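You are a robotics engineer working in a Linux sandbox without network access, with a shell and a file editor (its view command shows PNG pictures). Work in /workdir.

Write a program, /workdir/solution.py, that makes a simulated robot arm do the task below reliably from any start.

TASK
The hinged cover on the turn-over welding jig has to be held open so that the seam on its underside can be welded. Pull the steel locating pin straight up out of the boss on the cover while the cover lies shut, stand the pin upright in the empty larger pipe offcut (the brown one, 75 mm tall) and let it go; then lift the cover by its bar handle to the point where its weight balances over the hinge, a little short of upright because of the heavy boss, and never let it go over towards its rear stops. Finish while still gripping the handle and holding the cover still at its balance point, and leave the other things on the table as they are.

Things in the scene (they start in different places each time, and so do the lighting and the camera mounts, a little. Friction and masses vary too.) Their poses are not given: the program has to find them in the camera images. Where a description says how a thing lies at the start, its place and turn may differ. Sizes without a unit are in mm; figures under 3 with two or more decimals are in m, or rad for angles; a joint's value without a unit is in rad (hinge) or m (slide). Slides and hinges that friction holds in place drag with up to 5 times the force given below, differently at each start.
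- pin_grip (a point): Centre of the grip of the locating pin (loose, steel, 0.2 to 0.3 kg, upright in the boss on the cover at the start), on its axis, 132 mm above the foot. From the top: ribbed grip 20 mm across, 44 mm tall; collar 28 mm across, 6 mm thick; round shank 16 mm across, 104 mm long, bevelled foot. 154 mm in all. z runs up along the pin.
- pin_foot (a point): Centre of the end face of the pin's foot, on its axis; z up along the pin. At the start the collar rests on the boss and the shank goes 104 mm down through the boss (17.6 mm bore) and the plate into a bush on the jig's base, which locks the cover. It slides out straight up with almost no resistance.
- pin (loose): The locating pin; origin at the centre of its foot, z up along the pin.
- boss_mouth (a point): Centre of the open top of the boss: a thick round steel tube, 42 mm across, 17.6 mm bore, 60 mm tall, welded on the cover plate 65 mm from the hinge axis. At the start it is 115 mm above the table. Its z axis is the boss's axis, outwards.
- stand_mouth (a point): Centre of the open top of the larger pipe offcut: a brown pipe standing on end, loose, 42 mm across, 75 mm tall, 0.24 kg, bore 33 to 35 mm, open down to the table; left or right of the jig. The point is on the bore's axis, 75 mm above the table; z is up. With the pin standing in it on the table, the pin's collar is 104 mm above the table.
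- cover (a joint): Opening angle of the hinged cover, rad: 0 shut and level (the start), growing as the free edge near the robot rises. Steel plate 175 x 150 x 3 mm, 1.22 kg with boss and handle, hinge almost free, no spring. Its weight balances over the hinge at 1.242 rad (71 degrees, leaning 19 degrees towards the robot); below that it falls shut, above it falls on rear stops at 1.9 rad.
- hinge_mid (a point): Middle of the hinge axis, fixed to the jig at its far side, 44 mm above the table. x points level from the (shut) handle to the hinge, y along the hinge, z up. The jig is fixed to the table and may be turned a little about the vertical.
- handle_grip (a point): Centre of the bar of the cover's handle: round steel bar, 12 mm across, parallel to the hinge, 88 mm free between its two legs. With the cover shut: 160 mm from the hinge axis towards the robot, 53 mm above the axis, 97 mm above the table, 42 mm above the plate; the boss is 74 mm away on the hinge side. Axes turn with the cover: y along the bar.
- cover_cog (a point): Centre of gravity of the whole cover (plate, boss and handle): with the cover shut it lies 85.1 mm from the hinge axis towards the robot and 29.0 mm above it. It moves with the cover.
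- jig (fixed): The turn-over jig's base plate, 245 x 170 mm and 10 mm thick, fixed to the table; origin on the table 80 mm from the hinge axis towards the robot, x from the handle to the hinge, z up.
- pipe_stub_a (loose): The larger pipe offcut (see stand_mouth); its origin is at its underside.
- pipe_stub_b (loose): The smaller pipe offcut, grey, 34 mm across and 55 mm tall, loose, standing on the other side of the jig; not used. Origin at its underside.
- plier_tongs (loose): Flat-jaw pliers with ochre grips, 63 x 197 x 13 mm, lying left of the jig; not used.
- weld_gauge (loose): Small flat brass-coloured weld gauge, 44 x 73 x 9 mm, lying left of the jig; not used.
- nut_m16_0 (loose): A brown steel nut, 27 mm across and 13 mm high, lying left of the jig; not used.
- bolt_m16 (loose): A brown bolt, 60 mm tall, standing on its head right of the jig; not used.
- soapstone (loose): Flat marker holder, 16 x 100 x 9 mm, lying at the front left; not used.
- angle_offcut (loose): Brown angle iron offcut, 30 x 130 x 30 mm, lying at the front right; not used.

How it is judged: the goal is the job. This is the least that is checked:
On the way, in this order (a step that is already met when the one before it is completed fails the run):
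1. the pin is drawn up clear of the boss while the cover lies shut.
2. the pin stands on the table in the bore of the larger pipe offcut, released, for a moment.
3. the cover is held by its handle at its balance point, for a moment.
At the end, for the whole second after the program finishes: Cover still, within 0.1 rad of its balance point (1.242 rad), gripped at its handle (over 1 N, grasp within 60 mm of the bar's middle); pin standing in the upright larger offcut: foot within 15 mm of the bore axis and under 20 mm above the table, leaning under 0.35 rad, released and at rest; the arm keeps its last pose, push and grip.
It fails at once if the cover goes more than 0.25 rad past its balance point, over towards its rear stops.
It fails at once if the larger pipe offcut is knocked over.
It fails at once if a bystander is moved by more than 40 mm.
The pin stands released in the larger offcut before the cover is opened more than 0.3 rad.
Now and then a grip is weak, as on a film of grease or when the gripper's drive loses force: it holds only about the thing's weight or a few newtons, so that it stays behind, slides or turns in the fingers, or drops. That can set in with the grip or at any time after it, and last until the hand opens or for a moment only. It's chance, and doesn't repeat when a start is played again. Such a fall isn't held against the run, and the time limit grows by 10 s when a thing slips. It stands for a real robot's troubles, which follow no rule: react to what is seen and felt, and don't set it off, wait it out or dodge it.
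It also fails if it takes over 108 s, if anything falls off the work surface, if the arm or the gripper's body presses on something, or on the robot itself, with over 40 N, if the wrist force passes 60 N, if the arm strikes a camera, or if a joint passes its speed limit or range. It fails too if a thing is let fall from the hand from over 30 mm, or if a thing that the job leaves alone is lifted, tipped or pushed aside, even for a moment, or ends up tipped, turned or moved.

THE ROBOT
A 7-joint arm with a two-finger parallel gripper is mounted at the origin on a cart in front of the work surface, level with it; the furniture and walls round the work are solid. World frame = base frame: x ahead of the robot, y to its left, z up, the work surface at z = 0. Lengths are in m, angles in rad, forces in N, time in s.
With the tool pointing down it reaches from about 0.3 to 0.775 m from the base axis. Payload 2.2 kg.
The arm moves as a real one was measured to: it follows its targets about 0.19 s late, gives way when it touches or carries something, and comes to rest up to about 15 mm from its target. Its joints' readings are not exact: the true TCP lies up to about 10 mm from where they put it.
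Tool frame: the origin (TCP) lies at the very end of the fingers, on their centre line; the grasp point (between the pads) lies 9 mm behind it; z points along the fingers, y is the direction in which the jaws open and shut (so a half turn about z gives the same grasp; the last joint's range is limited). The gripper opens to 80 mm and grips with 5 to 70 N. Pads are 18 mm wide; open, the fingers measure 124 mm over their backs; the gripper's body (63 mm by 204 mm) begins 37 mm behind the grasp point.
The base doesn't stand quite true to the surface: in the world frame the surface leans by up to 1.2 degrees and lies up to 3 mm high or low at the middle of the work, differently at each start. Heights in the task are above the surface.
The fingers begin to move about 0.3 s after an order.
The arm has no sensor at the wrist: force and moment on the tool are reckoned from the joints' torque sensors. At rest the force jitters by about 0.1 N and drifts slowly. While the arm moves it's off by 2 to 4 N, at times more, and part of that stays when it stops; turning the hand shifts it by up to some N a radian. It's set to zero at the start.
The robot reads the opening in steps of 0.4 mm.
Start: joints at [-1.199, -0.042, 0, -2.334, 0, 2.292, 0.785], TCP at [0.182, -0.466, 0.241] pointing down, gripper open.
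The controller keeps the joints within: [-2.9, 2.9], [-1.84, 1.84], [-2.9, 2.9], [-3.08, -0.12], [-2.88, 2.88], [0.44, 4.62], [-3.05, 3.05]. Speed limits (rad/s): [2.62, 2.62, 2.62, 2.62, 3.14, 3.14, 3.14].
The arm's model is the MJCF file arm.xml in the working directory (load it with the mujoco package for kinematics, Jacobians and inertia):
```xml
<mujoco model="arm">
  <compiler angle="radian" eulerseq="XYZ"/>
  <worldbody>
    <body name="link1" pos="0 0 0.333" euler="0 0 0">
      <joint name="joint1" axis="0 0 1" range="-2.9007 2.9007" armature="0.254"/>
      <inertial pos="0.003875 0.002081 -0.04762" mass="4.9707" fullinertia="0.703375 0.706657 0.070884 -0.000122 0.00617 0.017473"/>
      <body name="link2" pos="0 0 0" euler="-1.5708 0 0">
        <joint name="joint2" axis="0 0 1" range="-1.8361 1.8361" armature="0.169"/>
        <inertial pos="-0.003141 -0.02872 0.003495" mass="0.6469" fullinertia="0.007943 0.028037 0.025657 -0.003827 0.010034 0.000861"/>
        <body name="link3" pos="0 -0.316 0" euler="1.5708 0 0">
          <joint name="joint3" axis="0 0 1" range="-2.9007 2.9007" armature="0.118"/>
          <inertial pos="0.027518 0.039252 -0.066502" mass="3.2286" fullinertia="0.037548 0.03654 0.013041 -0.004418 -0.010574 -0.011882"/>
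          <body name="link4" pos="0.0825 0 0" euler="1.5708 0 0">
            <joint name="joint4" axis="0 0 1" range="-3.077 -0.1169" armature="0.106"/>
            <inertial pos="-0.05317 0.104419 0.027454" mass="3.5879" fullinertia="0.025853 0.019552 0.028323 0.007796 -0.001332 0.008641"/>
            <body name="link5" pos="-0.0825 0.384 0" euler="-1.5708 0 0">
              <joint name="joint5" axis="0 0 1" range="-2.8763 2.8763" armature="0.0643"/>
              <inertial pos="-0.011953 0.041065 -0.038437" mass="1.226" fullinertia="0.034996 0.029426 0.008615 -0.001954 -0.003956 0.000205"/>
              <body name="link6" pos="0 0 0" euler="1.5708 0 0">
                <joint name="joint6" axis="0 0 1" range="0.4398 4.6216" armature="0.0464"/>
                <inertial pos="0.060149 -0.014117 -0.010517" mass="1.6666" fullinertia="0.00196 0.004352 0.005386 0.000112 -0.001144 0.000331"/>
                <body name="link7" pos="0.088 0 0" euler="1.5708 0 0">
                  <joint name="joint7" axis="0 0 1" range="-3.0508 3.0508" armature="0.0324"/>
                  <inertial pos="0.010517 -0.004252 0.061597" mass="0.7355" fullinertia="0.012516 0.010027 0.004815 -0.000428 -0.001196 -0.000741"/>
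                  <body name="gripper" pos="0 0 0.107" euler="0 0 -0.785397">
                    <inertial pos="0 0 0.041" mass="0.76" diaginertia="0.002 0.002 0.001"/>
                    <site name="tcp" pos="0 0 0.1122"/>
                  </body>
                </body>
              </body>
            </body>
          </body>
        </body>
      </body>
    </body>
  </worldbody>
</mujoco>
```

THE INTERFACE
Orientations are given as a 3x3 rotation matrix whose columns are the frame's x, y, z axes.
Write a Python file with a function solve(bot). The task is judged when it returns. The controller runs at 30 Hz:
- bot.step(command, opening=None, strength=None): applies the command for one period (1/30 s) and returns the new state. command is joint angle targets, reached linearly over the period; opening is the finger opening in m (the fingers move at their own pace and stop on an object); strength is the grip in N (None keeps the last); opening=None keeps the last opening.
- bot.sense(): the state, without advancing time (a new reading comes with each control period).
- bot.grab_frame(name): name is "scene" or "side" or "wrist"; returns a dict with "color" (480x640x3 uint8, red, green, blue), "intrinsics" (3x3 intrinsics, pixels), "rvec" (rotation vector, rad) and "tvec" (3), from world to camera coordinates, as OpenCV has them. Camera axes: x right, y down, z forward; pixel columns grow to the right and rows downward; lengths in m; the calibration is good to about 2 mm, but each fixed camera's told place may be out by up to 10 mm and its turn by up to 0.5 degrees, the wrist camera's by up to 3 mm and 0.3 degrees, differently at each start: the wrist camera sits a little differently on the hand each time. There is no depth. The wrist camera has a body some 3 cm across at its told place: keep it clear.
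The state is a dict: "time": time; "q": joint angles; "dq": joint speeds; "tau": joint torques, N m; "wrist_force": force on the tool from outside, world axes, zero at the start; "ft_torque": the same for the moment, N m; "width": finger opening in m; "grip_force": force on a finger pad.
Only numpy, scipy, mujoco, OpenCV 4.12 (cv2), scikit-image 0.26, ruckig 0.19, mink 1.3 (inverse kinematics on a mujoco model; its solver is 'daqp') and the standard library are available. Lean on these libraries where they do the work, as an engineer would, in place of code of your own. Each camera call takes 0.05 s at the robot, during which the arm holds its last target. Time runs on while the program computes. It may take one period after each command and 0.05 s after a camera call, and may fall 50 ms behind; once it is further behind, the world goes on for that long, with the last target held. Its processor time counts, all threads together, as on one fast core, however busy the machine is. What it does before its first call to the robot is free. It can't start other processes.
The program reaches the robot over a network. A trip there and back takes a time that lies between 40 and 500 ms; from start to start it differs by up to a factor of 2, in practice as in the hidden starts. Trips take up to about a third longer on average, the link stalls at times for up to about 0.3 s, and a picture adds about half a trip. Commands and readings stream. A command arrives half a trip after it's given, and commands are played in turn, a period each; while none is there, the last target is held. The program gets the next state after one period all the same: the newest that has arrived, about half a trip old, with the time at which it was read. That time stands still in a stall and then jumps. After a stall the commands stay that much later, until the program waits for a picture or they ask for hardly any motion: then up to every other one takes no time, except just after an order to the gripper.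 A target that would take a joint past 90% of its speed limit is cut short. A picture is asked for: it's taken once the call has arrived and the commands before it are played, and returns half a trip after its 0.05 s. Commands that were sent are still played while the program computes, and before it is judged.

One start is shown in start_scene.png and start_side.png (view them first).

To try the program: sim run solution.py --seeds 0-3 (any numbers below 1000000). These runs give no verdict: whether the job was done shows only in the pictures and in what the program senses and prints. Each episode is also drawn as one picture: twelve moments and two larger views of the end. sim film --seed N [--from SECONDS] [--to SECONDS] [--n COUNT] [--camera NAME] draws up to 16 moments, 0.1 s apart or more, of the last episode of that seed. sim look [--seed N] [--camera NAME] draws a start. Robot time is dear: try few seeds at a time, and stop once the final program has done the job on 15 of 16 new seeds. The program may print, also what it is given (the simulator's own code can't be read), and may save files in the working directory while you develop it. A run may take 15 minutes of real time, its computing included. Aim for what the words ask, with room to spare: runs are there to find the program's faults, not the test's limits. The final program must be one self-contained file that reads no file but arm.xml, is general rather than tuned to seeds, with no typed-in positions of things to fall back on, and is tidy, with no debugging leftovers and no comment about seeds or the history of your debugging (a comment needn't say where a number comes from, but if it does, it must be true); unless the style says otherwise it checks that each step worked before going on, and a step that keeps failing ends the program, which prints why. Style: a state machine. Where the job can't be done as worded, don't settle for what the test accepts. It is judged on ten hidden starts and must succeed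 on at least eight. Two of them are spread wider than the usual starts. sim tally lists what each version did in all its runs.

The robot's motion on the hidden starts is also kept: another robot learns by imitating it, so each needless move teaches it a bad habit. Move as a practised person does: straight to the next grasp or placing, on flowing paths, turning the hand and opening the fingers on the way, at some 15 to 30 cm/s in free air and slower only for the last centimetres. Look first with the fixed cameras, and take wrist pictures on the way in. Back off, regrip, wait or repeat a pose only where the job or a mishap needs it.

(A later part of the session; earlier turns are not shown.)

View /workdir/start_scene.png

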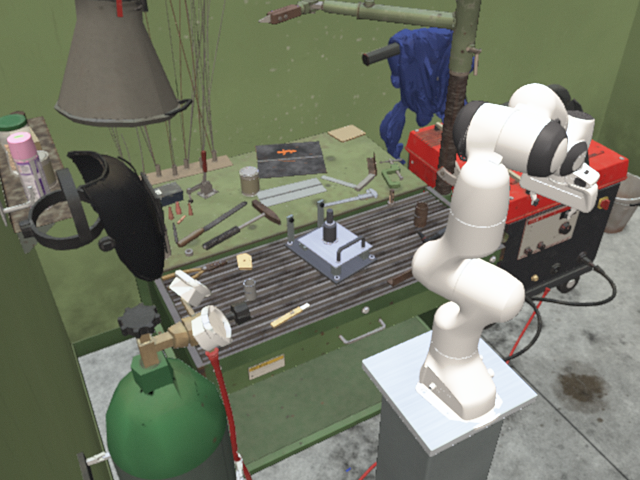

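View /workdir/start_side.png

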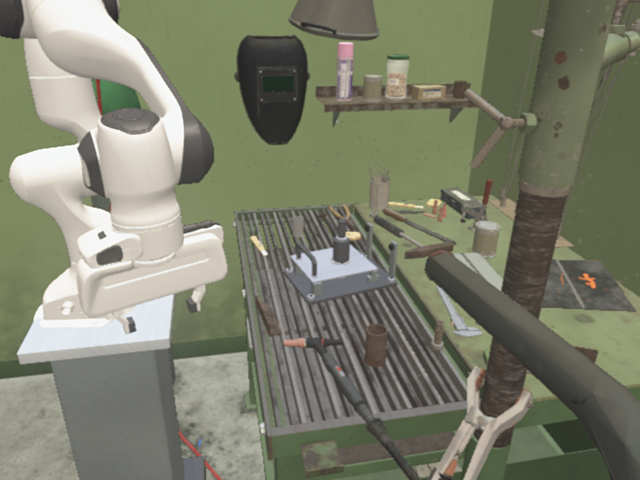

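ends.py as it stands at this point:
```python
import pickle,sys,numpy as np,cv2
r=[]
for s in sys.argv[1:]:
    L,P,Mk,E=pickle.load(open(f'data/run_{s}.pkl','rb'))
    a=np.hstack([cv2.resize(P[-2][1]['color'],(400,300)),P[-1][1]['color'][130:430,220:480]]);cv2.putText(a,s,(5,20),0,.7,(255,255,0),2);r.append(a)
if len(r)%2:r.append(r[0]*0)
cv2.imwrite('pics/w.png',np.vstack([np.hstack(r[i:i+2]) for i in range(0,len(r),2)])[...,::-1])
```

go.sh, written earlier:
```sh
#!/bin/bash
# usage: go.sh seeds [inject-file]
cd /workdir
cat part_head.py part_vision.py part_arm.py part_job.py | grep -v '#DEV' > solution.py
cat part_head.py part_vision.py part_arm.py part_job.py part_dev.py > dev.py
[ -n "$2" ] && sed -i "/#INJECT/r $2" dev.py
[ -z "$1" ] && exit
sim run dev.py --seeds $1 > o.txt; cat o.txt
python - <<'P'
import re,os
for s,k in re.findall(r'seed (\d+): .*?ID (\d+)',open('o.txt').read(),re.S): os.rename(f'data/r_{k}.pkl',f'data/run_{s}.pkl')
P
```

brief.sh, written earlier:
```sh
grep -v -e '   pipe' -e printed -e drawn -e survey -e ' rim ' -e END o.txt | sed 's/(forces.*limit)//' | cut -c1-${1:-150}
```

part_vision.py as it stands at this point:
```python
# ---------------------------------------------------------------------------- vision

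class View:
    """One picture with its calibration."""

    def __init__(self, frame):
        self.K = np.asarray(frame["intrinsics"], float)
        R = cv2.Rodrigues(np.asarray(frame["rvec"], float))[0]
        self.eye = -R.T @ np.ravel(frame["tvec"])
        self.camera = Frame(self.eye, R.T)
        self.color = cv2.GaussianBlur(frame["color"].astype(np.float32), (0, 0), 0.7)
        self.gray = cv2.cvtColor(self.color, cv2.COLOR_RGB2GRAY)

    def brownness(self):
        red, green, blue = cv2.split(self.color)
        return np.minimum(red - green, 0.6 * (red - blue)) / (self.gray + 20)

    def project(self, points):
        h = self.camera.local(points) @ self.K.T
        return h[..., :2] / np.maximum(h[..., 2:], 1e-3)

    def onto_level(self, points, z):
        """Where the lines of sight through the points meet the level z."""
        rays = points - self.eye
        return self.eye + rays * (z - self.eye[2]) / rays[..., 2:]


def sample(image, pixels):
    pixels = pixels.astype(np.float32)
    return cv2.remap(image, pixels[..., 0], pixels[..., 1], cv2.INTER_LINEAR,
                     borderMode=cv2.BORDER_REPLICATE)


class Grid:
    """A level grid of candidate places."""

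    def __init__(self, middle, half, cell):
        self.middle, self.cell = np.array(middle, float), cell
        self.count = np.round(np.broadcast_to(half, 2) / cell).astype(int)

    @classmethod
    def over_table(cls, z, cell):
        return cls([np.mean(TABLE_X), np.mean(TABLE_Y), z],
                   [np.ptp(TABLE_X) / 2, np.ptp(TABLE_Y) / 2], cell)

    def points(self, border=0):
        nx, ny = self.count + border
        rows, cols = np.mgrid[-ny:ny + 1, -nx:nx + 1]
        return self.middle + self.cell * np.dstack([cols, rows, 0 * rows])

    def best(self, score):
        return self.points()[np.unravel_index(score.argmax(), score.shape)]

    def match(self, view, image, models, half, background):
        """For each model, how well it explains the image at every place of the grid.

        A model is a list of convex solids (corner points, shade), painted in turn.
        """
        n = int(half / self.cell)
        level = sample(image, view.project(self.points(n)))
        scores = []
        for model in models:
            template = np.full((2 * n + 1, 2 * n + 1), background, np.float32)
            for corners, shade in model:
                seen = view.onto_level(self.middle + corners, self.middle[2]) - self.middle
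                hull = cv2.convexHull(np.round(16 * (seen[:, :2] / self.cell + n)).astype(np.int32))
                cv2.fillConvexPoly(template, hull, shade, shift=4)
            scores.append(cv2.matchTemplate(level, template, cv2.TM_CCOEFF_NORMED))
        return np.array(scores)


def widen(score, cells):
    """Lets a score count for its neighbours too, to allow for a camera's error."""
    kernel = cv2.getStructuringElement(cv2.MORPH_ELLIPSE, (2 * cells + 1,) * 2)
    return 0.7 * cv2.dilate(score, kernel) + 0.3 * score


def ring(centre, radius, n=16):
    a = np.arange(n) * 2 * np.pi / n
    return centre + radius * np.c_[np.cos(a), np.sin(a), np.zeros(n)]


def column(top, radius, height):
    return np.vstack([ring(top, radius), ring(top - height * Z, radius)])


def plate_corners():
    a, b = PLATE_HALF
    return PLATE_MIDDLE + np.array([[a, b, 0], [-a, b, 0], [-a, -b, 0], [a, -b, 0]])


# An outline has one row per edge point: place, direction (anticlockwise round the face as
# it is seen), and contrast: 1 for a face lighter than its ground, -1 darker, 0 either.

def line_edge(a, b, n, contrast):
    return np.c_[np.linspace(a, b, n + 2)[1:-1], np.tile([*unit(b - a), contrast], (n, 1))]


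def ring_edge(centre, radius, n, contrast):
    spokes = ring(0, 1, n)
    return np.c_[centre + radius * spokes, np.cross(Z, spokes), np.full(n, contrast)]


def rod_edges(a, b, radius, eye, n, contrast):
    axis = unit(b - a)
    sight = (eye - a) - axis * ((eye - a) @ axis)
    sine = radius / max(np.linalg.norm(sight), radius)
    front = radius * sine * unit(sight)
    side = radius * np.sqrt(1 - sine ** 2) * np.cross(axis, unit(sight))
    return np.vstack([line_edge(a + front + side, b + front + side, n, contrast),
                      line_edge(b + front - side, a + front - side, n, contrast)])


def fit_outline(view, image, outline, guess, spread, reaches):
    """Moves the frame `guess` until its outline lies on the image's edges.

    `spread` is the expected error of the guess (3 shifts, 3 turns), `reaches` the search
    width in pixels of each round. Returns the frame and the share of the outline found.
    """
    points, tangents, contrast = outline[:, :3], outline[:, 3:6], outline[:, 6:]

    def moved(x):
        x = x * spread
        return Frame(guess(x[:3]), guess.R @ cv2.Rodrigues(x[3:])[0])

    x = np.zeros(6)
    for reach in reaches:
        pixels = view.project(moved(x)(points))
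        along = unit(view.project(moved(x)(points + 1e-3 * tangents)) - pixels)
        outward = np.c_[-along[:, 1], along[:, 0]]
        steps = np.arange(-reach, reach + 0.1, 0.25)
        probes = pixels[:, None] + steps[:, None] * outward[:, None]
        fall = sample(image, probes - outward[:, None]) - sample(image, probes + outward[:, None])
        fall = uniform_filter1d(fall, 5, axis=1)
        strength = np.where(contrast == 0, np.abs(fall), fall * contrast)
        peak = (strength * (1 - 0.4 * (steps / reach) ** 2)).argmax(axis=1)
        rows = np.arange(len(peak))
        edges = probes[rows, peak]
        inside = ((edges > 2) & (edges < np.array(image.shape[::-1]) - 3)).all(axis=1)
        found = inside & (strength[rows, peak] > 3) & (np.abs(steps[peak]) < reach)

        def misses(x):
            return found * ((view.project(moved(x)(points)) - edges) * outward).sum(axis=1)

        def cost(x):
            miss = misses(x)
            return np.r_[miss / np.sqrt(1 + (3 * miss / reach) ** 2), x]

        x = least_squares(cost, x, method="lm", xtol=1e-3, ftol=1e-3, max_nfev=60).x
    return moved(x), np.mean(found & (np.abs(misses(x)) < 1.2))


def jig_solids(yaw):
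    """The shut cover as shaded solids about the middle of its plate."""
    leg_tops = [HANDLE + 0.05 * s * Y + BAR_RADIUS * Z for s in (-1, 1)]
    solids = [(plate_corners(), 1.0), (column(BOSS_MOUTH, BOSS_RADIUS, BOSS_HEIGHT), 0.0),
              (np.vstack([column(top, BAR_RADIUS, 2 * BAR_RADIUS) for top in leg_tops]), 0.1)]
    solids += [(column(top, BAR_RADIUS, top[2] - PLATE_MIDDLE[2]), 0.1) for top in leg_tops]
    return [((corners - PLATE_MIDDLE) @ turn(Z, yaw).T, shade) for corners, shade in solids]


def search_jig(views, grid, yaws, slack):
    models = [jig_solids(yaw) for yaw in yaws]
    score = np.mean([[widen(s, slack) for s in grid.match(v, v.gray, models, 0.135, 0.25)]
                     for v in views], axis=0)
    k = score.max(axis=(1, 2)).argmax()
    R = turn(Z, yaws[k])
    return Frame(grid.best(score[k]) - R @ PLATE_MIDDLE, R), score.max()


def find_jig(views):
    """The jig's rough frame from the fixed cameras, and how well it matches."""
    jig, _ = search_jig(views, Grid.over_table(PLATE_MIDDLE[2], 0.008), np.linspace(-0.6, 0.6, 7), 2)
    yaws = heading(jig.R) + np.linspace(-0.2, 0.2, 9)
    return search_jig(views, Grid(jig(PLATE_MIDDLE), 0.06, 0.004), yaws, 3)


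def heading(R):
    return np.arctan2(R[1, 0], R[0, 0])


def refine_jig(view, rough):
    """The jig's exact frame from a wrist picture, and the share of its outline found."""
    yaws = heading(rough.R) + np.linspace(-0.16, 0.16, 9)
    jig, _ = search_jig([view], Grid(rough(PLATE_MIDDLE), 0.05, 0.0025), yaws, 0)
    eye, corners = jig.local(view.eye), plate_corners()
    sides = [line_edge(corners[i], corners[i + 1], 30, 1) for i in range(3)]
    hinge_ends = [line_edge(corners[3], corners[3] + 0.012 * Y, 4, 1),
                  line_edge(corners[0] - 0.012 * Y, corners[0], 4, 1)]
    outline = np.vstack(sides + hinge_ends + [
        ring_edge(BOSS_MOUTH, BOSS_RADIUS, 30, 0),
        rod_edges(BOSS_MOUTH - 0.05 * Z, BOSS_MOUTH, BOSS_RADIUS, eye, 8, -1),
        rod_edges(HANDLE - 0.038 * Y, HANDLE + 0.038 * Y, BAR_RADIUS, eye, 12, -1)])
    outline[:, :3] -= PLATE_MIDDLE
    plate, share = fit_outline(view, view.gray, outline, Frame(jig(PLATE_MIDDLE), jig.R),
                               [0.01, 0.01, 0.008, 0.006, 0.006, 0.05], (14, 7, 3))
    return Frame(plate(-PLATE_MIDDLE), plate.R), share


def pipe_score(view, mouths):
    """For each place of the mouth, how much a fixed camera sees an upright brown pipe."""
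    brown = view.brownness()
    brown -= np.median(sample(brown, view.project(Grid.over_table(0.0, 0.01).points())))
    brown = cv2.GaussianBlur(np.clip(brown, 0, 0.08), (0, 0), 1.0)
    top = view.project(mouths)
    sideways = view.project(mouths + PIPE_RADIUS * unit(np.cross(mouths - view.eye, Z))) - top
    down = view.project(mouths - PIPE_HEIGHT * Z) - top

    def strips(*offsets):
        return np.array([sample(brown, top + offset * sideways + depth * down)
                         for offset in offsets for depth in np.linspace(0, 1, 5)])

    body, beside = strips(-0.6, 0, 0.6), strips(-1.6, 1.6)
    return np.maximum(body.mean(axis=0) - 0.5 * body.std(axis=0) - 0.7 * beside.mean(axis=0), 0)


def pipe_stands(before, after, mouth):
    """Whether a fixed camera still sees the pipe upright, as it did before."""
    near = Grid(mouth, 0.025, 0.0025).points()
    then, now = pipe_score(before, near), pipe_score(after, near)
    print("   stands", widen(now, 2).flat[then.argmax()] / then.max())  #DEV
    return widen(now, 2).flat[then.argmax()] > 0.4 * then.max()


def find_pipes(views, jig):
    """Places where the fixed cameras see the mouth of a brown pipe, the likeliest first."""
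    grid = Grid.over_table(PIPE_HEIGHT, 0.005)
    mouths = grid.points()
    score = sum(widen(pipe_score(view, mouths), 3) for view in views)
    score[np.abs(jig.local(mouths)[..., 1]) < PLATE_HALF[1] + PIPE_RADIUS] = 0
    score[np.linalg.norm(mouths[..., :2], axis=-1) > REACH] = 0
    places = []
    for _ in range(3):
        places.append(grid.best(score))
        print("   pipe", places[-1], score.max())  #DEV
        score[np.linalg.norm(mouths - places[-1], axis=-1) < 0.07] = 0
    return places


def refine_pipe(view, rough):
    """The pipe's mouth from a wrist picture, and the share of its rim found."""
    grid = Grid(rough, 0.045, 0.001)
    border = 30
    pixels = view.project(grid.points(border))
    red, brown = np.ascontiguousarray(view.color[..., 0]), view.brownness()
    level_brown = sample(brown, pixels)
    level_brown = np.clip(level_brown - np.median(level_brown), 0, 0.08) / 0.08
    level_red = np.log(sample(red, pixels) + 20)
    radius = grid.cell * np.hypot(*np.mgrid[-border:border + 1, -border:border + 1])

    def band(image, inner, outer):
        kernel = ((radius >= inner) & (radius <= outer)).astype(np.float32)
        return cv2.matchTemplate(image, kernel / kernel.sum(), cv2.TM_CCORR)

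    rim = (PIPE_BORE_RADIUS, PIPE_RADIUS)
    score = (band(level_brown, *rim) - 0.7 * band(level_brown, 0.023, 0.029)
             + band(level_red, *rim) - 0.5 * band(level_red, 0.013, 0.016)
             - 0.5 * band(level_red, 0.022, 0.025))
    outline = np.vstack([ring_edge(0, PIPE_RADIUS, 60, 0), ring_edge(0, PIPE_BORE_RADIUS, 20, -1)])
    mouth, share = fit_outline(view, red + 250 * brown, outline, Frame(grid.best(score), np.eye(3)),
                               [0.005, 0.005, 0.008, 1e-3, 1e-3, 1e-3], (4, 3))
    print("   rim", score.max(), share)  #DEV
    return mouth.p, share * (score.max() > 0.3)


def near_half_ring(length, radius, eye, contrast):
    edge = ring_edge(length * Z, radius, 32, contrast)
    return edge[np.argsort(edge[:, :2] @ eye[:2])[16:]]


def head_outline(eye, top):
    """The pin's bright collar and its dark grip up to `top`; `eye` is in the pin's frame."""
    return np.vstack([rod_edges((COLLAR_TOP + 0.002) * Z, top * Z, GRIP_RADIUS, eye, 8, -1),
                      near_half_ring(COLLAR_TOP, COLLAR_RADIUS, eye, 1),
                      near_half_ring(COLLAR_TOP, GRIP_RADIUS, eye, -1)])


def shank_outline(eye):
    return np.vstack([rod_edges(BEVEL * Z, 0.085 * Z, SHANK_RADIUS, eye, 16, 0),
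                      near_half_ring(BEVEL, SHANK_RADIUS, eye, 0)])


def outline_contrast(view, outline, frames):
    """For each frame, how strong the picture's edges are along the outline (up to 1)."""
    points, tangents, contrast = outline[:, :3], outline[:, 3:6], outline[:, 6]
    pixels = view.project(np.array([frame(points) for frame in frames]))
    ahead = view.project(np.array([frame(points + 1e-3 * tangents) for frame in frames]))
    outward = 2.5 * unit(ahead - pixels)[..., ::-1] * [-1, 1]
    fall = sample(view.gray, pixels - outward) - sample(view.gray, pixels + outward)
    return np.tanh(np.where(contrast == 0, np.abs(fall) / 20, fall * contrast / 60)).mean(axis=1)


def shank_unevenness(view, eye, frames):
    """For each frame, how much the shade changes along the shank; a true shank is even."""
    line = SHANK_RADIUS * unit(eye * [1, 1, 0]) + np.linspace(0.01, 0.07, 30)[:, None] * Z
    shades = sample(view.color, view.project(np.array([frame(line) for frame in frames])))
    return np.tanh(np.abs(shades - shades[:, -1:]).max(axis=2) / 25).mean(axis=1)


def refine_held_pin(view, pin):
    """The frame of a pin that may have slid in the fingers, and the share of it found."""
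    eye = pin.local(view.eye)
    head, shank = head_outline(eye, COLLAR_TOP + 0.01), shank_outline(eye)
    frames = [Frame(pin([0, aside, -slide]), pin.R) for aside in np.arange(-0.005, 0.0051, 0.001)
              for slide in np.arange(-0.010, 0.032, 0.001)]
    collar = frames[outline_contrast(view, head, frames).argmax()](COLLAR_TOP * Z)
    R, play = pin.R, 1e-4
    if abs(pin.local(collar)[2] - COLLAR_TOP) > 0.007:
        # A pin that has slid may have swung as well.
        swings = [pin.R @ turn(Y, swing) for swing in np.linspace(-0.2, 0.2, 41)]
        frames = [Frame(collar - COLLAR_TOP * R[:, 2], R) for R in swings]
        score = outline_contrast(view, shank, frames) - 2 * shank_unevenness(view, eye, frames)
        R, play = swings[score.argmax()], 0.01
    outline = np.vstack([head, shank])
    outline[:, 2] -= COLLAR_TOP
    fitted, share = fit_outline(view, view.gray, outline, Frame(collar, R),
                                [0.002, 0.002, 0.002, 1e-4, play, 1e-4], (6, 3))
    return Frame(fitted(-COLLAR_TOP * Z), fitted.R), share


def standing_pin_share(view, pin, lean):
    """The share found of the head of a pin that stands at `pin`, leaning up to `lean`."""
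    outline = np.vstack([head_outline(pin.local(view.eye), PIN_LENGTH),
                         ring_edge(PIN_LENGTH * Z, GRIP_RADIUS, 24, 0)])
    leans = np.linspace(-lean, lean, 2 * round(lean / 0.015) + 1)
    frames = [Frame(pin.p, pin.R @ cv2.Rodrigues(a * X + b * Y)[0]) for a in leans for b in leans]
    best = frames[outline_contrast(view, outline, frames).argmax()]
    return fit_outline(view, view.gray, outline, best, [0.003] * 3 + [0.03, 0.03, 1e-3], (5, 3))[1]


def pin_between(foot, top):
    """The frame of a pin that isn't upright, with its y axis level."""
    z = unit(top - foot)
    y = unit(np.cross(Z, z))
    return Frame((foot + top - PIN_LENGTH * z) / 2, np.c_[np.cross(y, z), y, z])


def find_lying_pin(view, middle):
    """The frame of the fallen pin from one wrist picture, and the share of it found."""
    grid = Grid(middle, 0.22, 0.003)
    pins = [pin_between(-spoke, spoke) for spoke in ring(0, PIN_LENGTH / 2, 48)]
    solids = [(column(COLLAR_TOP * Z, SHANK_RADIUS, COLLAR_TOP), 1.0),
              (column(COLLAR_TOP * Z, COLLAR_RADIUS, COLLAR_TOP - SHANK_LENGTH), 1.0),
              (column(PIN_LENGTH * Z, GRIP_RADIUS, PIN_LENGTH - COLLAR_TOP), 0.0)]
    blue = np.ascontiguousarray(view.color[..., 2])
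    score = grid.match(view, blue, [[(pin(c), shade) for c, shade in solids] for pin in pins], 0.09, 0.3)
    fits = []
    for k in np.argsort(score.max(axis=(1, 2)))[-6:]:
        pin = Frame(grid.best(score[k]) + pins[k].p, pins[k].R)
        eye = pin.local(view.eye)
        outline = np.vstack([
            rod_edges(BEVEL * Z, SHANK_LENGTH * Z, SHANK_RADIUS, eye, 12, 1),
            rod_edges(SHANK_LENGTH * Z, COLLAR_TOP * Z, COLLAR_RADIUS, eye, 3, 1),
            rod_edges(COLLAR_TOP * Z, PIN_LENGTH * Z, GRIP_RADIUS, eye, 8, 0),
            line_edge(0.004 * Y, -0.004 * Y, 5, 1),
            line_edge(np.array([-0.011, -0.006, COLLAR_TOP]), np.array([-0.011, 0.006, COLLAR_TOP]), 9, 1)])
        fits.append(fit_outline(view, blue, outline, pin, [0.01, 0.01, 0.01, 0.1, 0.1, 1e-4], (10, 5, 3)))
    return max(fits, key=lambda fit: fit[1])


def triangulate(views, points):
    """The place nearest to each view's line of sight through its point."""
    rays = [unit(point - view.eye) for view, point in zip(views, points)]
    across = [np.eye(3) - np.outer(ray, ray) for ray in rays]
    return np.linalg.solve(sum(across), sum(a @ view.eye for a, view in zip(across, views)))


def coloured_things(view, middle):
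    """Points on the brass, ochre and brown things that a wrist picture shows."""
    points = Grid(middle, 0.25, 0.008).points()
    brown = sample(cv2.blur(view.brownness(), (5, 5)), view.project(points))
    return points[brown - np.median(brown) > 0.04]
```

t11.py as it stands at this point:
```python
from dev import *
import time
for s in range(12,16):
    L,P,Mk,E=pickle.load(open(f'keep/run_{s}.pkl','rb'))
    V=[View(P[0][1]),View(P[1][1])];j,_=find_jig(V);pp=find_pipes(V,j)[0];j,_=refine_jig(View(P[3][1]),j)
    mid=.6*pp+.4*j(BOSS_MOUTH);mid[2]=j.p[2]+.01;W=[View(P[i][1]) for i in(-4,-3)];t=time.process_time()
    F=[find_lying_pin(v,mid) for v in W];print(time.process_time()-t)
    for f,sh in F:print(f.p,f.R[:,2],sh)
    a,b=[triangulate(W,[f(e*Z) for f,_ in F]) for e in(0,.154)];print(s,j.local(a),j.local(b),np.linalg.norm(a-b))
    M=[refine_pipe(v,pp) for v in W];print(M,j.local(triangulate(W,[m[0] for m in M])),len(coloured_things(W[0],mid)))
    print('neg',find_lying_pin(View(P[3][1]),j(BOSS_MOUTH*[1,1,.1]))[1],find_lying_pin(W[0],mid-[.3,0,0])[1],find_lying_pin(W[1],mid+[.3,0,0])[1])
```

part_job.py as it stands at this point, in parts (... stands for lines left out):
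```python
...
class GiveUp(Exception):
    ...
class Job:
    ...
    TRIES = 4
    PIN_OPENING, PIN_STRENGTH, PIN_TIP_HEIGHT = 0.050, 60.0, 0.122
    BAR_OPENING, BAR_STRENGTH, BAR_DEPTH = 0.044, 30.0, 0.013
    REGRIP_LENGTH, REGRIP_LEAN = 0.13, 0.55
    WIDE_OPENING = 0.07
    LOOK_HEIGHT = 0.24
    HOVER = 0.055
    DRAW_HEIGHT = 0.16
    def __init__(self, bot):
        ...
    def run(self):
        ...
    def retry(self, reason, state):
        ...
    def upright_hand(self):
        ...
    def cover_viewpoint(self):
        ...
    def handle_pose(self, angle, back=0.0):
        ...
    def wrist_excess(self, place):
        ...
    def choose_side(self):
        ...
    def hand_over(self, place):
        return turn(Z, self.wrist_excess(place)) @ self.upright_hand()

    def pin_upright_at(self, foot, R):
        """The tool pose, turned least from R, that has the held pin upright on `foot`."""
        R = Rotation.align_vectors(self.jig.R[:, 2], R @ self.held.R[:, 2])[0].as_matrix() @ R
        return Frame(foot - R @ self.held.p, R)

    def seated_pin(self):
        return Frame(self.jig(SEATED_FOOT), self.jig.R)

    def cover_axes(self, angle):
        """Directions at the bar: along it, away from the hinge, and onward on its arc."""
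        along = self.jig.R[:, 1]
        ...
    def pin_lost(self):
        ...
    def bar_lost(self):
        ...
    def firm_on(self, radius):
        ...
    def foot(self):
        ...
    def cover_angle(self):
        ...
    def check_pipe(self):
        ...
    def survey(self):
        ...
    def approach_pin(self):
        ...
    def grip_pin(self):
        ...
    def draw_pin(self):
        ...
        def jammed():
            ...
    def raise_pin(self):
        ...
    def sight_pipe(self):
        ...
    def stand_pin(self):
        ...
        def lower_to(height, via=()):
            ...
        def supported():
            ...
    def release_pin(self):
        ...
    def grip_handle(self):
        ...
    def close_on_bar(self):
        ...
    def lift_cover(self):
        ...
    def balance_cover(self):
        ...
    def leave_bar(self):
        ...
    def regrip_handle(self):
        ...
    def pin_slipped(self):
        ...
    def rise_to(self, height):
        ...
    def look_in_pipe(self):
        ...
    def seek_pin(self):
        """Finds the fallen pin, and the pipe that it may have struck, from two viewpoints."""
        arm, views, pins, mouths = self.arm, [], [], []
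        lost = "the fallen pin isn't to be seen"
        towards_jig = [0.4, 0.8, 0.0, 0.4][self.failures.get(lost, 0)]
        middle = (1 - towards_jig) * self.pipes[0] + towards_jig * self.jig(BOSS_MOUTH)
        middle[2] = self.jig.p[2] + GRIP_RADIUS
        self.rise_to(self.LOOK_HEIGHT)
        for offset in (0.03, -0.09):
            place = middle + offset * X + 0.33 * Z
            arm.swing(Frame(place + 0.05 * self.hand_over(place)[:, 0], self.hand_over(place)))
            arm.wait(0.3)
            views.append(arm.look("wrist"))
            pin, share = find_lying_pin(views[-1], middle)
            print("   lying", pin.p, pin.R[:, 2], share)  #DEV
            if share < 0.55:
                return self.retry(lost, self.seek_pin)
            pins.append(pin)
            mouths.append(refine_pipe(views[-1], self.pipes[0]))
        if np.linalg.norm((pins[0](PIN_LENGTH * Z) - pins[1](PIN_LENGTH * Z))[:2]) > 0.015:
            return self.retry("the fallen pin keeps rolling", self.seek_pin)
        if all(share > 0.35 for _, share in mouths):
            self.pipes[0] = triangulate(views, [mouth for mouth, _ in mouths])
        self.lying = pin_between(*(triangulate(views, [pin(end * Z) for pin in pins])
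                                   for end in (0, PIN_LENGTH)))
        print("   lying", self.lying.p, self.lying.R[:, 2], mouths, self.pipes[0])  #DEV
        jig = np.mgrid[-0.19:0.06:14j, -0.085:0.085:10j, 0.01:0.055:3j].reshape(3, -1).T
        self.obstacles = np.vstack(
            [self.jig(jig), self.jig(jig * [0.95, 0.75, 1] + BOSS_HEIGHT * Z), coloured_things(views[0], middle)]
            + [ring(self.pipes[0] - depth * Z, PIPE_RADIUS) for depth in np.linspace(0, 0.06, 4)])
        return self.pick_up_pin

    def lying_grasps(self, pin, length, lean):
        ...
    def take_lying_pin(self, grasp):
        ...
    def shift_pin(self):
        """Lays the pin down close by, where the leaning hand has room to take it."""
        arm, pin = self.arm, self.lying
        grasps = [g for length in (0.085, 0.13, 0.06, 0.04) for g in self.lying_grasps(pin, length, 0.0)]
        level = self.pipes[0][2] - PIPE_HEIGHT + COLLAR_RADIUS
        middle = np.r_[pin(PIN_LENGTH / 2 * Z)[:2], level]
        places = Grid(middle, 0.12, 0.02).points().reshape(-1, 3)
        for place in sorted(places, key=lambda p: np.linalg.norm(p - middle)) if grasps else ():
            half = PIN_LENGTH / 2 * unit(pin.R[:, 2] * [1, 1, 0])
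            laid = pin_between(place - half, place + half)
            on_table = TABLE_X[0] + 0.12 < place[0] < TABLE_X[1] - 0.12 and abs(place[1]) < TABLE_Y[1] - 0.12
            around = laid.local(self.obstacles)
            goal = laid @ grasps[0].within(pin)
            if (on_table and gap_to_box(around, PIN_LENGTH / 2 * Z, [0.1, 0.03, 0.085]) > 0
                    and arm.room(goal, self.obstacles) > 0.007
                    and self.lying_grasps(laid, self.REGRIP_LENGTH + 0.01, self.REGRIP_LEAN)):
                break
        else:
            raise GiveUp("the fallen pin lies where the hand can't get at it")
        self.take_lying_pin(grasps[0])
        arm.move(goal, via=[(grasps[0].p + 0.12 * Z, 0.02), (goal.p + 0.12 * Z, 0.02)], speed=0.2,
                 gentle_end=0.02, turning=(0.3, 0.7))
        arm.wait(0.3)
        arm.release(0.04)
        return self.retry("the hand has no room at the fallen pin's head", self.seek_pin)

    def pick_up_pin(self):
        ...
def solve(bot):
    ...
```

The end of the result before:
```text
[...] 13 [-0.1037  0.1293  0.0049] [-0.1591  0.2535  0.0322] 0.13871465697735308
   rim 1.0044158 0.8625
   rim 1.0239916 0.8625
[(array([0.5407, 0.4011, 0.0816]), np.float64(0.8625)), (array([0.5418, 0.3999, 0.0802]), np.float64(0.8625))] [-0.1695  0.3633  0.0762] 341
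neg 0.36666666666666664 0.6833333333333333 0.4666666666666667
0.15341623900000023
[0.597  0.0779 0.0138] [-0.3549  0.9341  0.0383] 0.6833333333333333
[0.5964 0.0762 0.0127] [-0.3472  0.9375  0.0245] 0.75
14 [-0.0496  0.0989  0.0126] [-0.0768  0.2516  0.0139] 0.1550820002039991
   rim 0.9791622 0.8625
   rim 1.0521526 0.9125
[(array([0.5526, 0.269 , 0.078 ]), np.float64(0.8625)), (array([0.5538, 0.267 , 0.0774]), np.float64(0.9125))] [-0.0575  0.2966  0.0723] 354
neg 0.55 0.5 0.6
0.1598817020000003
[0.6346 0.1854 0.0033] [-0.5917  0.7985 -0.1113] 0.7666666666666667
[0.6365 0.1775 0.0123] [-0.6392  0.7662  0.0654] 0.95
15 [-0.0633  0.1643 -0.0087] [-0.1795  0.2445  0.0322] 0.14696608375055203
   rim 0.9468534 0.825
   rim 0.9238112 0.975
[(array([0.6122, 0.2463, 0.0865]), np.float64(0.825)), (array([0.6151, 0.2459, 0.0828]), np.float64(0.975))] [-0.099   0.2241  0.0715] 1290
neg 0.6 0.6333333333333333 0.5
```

```bash
cd /workdir; python - <<'E'
s=open('part_vision.py').read()
a=s.index("    blue = np.asc");b=s.index("def triangulate")
s=s[:a]+'''    # Bare steel is bright and has less red in it than the table and the tools have.
    steel = 2 * view.color[..., 2] - view.color[..., 0]
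    steel = np.maximum(steel, np.median(steel))
    score = grid.match(view, steel, [[(pin(c), shade) for c, shade in solids] for pin in pins], 0.09, 0.1)
    k = score.max(axis=(1, 2)).argmax()
    shank = grid.best(score[k]) + pins[k](COLLAR_TOP / 2 * Z)
    fits = []
    for R in (pins[k].R, pins[k].R @ turn(X, np.pi)):
        eye = Frame(shank - COLLAR_TOP / 2 * R[:, 2], R).local(view.eye)
        crest = COLLAR_TOP * Z - 0.011 * X
        outline = np.vstack([
            rod_edges(BEVEL * Z, SHANK_LENGTH * Z, SHANK_RADIUS, eye, 12, 1),
            rod_edges(SHANK_LENGTH * Z, COLLAR_TOP * Z, COLLAR_RADIUS, eye, 3, 1),
            rod_edges(COLLAR_TOP * Z, PIN_LENGTH * Z, GRIP_RADIUS, eye, 8, 0),
            line_edge(-0.004 * Y, 0.004 * Y, 5, 1), line_edge(crest + 0.006 * Y, crest - 0.006 * Y, 9, 1)])
        outline[-14:, 3:6] *= -1
        outline[:, 2] -= COLLAR_TOP / 2
        fitted, share = fit_outline(view, view.gray, outline, Frame(shank, R),
                                    [0.01, 0.01, 0.01, 0.1, 0.03, 1e-4], (10, 5, 3))
        fits.append((Frame(fitted(-COLLAR_TOP / 2 * Z), fitted.R), share))
    print("   match", score.max(), [f[1] for f in fits])  #DEV
    return max(fits, key=lambda fit: fit[1])


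'''+s[b:]
s=s.replace('''            line_edge(-0.004 * Y, 0.004 * Y, 5, 1), line_edge(crest + 0.006 * Y, crest - 0.006 * Y, 9, 1)])
        outline[-14:, 3:6] *= -1
''','''            line_edge(0.004 * Y, -0.004 * Y, 5, 1),
            line_edge(crest - 0.006 * Y, crest + 0.006 * Y, 9, 1)])
''')
open('part_vision.py','w').write(s)
s=open('t11.py').read()
s=s.replace("for s in range","ims=[]\nfor s in range",1)+'''    for v,(f,_) in zip(W,F):
        c=cv2.resize(v.color.astype(np.uint8),None,fx=2,fy=2);e=f.local(v.eye)
        for p in v.project(f(np.vstack([rod_edges(0*Z,.104*Z,.008,e,20,1),rod_edges(.11*Z,.154*Z,.01,e,10,1),ring_edge(0*Z,.005,8,1),ring_edge(.11*Z,.014,16,1)])[:,:3])): cv2.circle(c,tuple(np.round(2*p+.5).astype(int).tolist()),1,(255,0,0),-1)
        ims.append(c[140:600,200:800])
cv2.imwrite('pics/z.png',np.vstack([np.hstack(ims[i:i+2]) for i in range(0,len(ims),2)])[...,::-1])
'''
open('t11.py','w').write(s)
E
./go.sh;python t11.py | grep -v -e '   pipe' -e rim -e array
```

View /workdir/pics/z.png

```text
   match 0.52325934 [np.float64(0.4666666666666667), np.float64(0.4666666666666667)]
   match 0.49925426 [np.float64(0.45), np.float64(0.43333333333333335)]
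0.10692693100000006
[0.6079 0.1615 0.0135] [-0.6484  0.7613 -0.0013] 0.4666666666666667
[0.6121 0.1544 0.0135] [-0.6755  0.7374  0.0003] 0.45
12 [-0.0461  0.1244 -0.0078] [-0.1685  0.2179  0.0147] 0.15566778938608405
   match 0.73312956 [np.float64(0.23333333333333334), np.float64(0.06666666666666667)]
   match 0.5106948 [np.float64(0.6833333333333333), np.float64(0.6)]
   match 0.7614021 [np.float64(0.23333333333333334), np.float64(0.06666666666666667)]
neg 0.23333333333333334 0.6833333333333333 0.23333333333333334
   match 0.7176062 [np.float64(0.75), np.float64(0.55)]
   match 0.68597317 [np.float64(0.7833333333333333), np.float64(0.5666666666666667)]
0.09169271499999998
[0.5788 0.1562 0.018 ] [-0.2793  0.9602  0.004 ] 0.75
[0.5784 0.1587 0.0063] [-0.2869  0.9579  0.0039] 0.7833333333333333
13 [-0.1023  0.1239  0.0148] [-0.1626  0.2633  0.0168] 0.1519784478107648
   match 0.7204667 [np.float64(0.23333333333333334), np.float64(0.06666666666666667)]
   match 0.46374935 [np.float64(0.4166666666666667), np.float64(0.13333333333333333)]
   match 0.6743184 [np.float64(0.1), np.float64(0.06666666666666667)]
neg 0.23333333333333334 0.4166666666666667 0.1
   match 0.75178254 [np.float64(0.6333333333333333), np.float64(0.45)]
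   match 0.6904137 [np.float64(0.75), np.float64(0.5)]
0.09374417599999996
[0.5954 0.0772 0.0157] [-0.3398  0.9405  0.0067] 0.6333333333333333
[0.5967 0.0763 0.0142] [-0.3502  0.9367  0.0035] 0.75
14 [-0.0496  0.0993  0.007 ] [-0.0766  0.2503  0.015 ] 0.15358514112264376
   match 0.6846936 [np.float64(0.23333333333333334), np.float64(0.03333333333333333)]
   match 0.5483406 [np.float64(0.3333333333333333), np.float64(0.15)]
   match 0.6422463 [np.float64(0.4666666666666667), np.float64(0.55)]
neg 0.23333333333333334 0.3333333333333333 0.55
   match 0.72862834 [np.float64(0.8), np.float64(0.6166666666666667)]
   match 0.6874711 [np.float64(0.5166666666666667), np.float64(0.8666666666666667)]
0.09426073699999993
[0.6352 0.1783 0.0183] [-0.6351  0.7724  0.0005] 0.8
[0.6369 0.177  0.0175] [-0.6391  0.7691  0.0106] 0.8666666666666667
15 [-0.0618  0.1598  0.0071] [-0.1856  0.2536  0.0107] 0.1553729135401878
   match 0.72612023 [np.float64(0.16666666666666666), np.float64(0.06666666666666667)]
   match 0.40223706 [np.float64(0.31666666666666665), np.float64(0.2)]
   match 0.61908436 [np.float64(0.15), np.float64(0.05)]
neg 0.16666666666666666 0.31666666666666665 0.15
```

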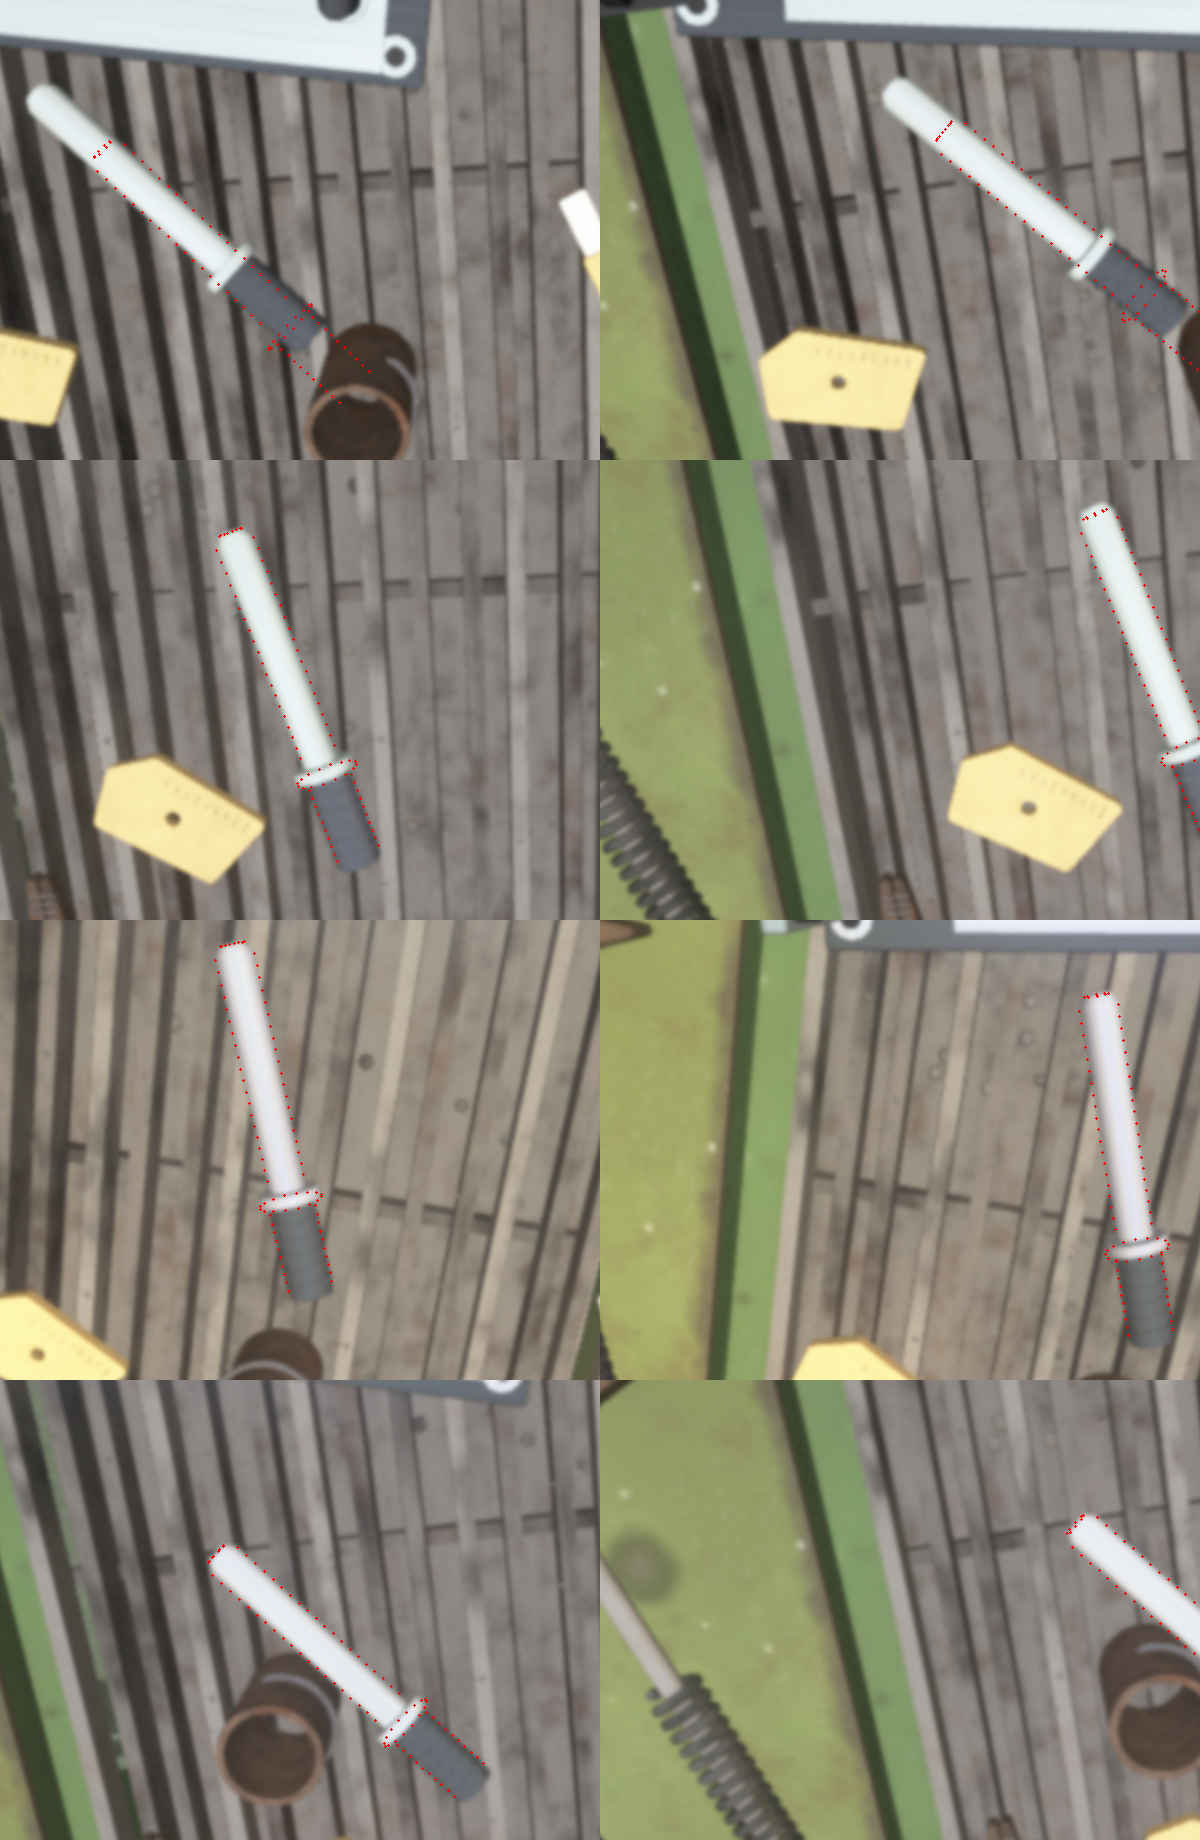

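```bash
cd /workdir; python - <<'E'
s=open('part_vision.py').read()
s=s.replace("    steel = np.maximum(steel, np.median(steel))\n","    steel = cv2.morphologyEx(np.maximum(steel, np.median(steel)), cv2.MORPH_TOPHAT, np.ones((31, 31)))\n")
s=s.replace('''def find_lying_pin''','''def resting_pin(place, direction, up):
    """The pin lying on its foot and its collar, with its middle over a place on the table."""
    slope = (COLLAR_RADIUS - SHANK_RADIUS) / SHANK_LENGTH
    half = PIN_LENGTH / 2 * (unit(direction - up * (direction @ up)) + slope * up)
    middle = place + (SHANK_RADIUS + slope * PIN_LENGTH / 2) * up
    return pin_between(middle - half, middle + half)


def find_lying_pin''')
open('part_vision.py','w').write(s)
s=open('part_job.py').read()
s=s.replace('''        return self.pick_up_pin
''','''        middle = self.lying(PIN_LENGTH / 2 * Z)
        flat = resting_pin(self.table_under(middle), self.lying.R[:, 2], self.jig.R[:, 2])
        if middle[2] - flat(PIN_LENGTH / 2 * Z)[2] > 0.007:
            return self.shift_pin
        self.lying = flat
        return self.pick_up_pin
''')
s=s.replace('''        level = self.pipes[0][2] - PIPE_HEIGHT + COLLAR_RADIUS
        middle = np.r_[pin(PIN_LENGTH / 2 * Z)[:2], level]
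''','''        middle = self.table_under(pin(PIN_LENGTH / 2 * Z))
''').replace('''            half = PIN_LENGTH / 2 * unit(pin.R[:, 2] * [1, 1, 0])
            laid = pin_between(place - half, place + half)
''','''            laid = resting_pin(place, pin.R[:, 2], self.jig.R[:, 2])
''').replace('''    def seated_pin''','''    def table_under(self, point):
        return self.jig(self.jig.local(point) * [1, 1, 0])

    def seated_pin''').replace("share < 0.55","share < 0.5")
open('part_job.py','w').write(s)
E
./go.sh;python t11.py | grep -e '^1' -e neg; sed -i 's/ err \[.*//' brief.sh; echo "grep -v -e '   pipe' -e printed -e drawn -e survey -e ' rim ' -e END -e drift o.txt | sed 's/(forces.*limit)//; s/ err \[.*//' | cut -c1-\${1:-170}" > brief.sh; ./go.sh 12-13 inj_drop.py >/dev/null; bash brief.sh; python ends.py 12 13
```

```text
12 [-0.0254  0.1009  0.0131] [-0.146   0.1963  0.0175] 0.15388231799681043
neg 0.23333333333333334 0.25 0.23333333333333334
13 [-0.1009  0.1231  0.0088] [-0.1627  0.2641  0.0164] 0.15414636126588913
neg 0.23333333333333334 0.016666666666666666 0.1
14 [-0.0498  0.0994  0.0041] [-0.0767  0.2502  0.0153] 0.15354759169470453
neg 0.25 0.43333333333333335 0.0
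15 [-0.0618  0.1598  0.0071] [-0.1856  0.2536  0.0107] 0.1553729135401878
neg 0.16666666666666666 0.05 0.15
seed 12: ran (33.12 s, 0.68 s of it while the program computed)
  peaks : {'wrist_N': 6.07, 'joint_speed': 0.31}
       jig [ 0.6285  0.0389 -0.    ] -0.15 0.80240893 -1.0 0.2833333333333333
    1.30 approach_pin w=0.0803 g=0.0
       jig [0.6395 0.0299 0.008 ] [-0.0153 -0.0181 -0.1604] 0.6904761904761905 0.8472222222222222
    4.74 grip_pin w=0.0499 g=0.0
    6.97 draw_pin w=0.0191 g=60.0
       INJECT 0.003
    9.14 pin_slipped w=0.0039 g=0.0
    Trying again: the pin slips out of the fingers.
    9.87 seek_pin w=0.0090 g=0.0
       match 0.7677163 [np.float64(0.45), np.float64(0.7833333333333333)]
       lying [0.6265 0.129  0.0184] [-0.6616  0.7499  0.0022] 0.7833333333333333
       match 0.8021391 [np.float64(0.08333333333333333), np.float64(0.08333333333333333)]
       lying [0.8146 0.2022 0.0189] [-1.      0.0051  0.0013] 0.08333333333333333
    Trying again: the fallen pin isn't to be seen.
    13.90 seek_pin w=0.0499 g=0.0
       match 0.7597648 [np.float64(0.4166666666666667), np.float64(0.7333333333333333)]
       lying [0.6247 0.1283 0.0161] [-0.659   0.7521  0.0019] 0.7333333333333333
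       match 0.7359171 [np.float64(0.65), np.float64(0.6333333333333333)]
       lying [0.4834 0.094  0.006 ] [-0.1422 -0.9898  0.008 ] 0.65
    Trying again: the fallen pin keeps rolling.
    18.11 seek_pin w=0.0499 g=0.0
       match 0.7595822 [np.float64(0.43333333333333335), np.float64(0.7333333333333333)]
       lying [0.6247 0.1281 0.0165] [-0.6583  0.7528  0.0011] 0.7333333333333333
       match 0.7373857 [np.float64(0.6166666666666667), np.float64(0.5833333333333334)]
       lying [0.483  0.0943 0.0067] [-0.141  -0.99    0.0044] 0.6166666666666667
    Trying again: the fallen pin keeps rolling.
    22.27 seek_pin w=0.0499 g=0.0
       match 0.7579924 [np.float64(0.43333333333333335), np.float64(0.75)]
       lying [0.6247 0.1283 0.0162] [-0.6586  0.7525  0.0016] 0.75
       match 0.73217225 [np.float64(0.5833333333333334), np.float64(0.6166666666666667)]
       lying [ 0.4691 -0.0131 -0.0091] [ 0.1403  0.99   -0.0125] 0.6166666666666667
    Trying again: the fallen pin keeps rolling.
    26.45 seek_pin w=0.0499 g=0.0
       match 0.7601474 [np.float64(0.4166666666666667), np.float64(0.75)]
       lying [0.6248 0.1282 0.0165] [-0.6593  0.7519  0.0017] 0.75
       match 0.73690736 [np.float64(0.6333333333333333), np.float64(0.6333333333333333)]
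       lying [0.4832 0.0945 0.0057] [-0.142  -0.9898  0.0057] 0.6333333333333333
    Giving up: the fallen pin keeps rolling.
       WEAK 1 [(8.73, 4.8)]
seed 13: ran (15.27 s, 0.24 s of it while the program computed)
  peaks : {'wrist_N': 2.56, 'joint_speed': 0.3}
       jig [0.6651 0.0313 0.    ] -0.09999999999999996 0.847198 -1.0 0.19446666666666668
    1.00 approach_pin w=0.0803 g=0.0
       jig [0.6655 0.0216 0.0038] [-0.0104  0.0048 -0.1204] 0.7261904761904762 0.7777777777777778
    4.26 grip_pin w=0.0499 g=0.0
    6.42 draw_pin w=0.0191 g=60.0
       INJECT 0.012
    8.71 pin_slipped w=0.0031 g=0.0
    Trying again: the pin slips out of the fingers.
    9.46 seek_pin w=0.0090 g=0.0
       match 0.6262248 [np.float64(0.75), np.float64(0.5833333333333334)]
       lying [0.5783 0.1549 0.0181] [-0.2756  0.9613  0.0073] 0.75
       match 0.69909775 [np.float64(0.75), np.float64(0.5)]
       lying [0.5786 0.1573 0.0188] [-0.2787  0.9604  0.0024] 0.75
       lying [0.5782 0.1562 0.0195] [-0.2754  0.9613 -0.009 ] [(array([0.5481, 0.3615, 0.0828]), np.float64(0.5)), (array([0.5399, 0.4006, 0.084 ]), np.float64(0.85))] [0
    13.05 pick_up_pin w=0.0499 g=0.0
    13.05 shift_pin w=0.0499 g=0.0
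    Giving up: the fallen pin lies where the hand can't get at it.
       WEAK 1 [(8.28, 15.9)]
2 run
```

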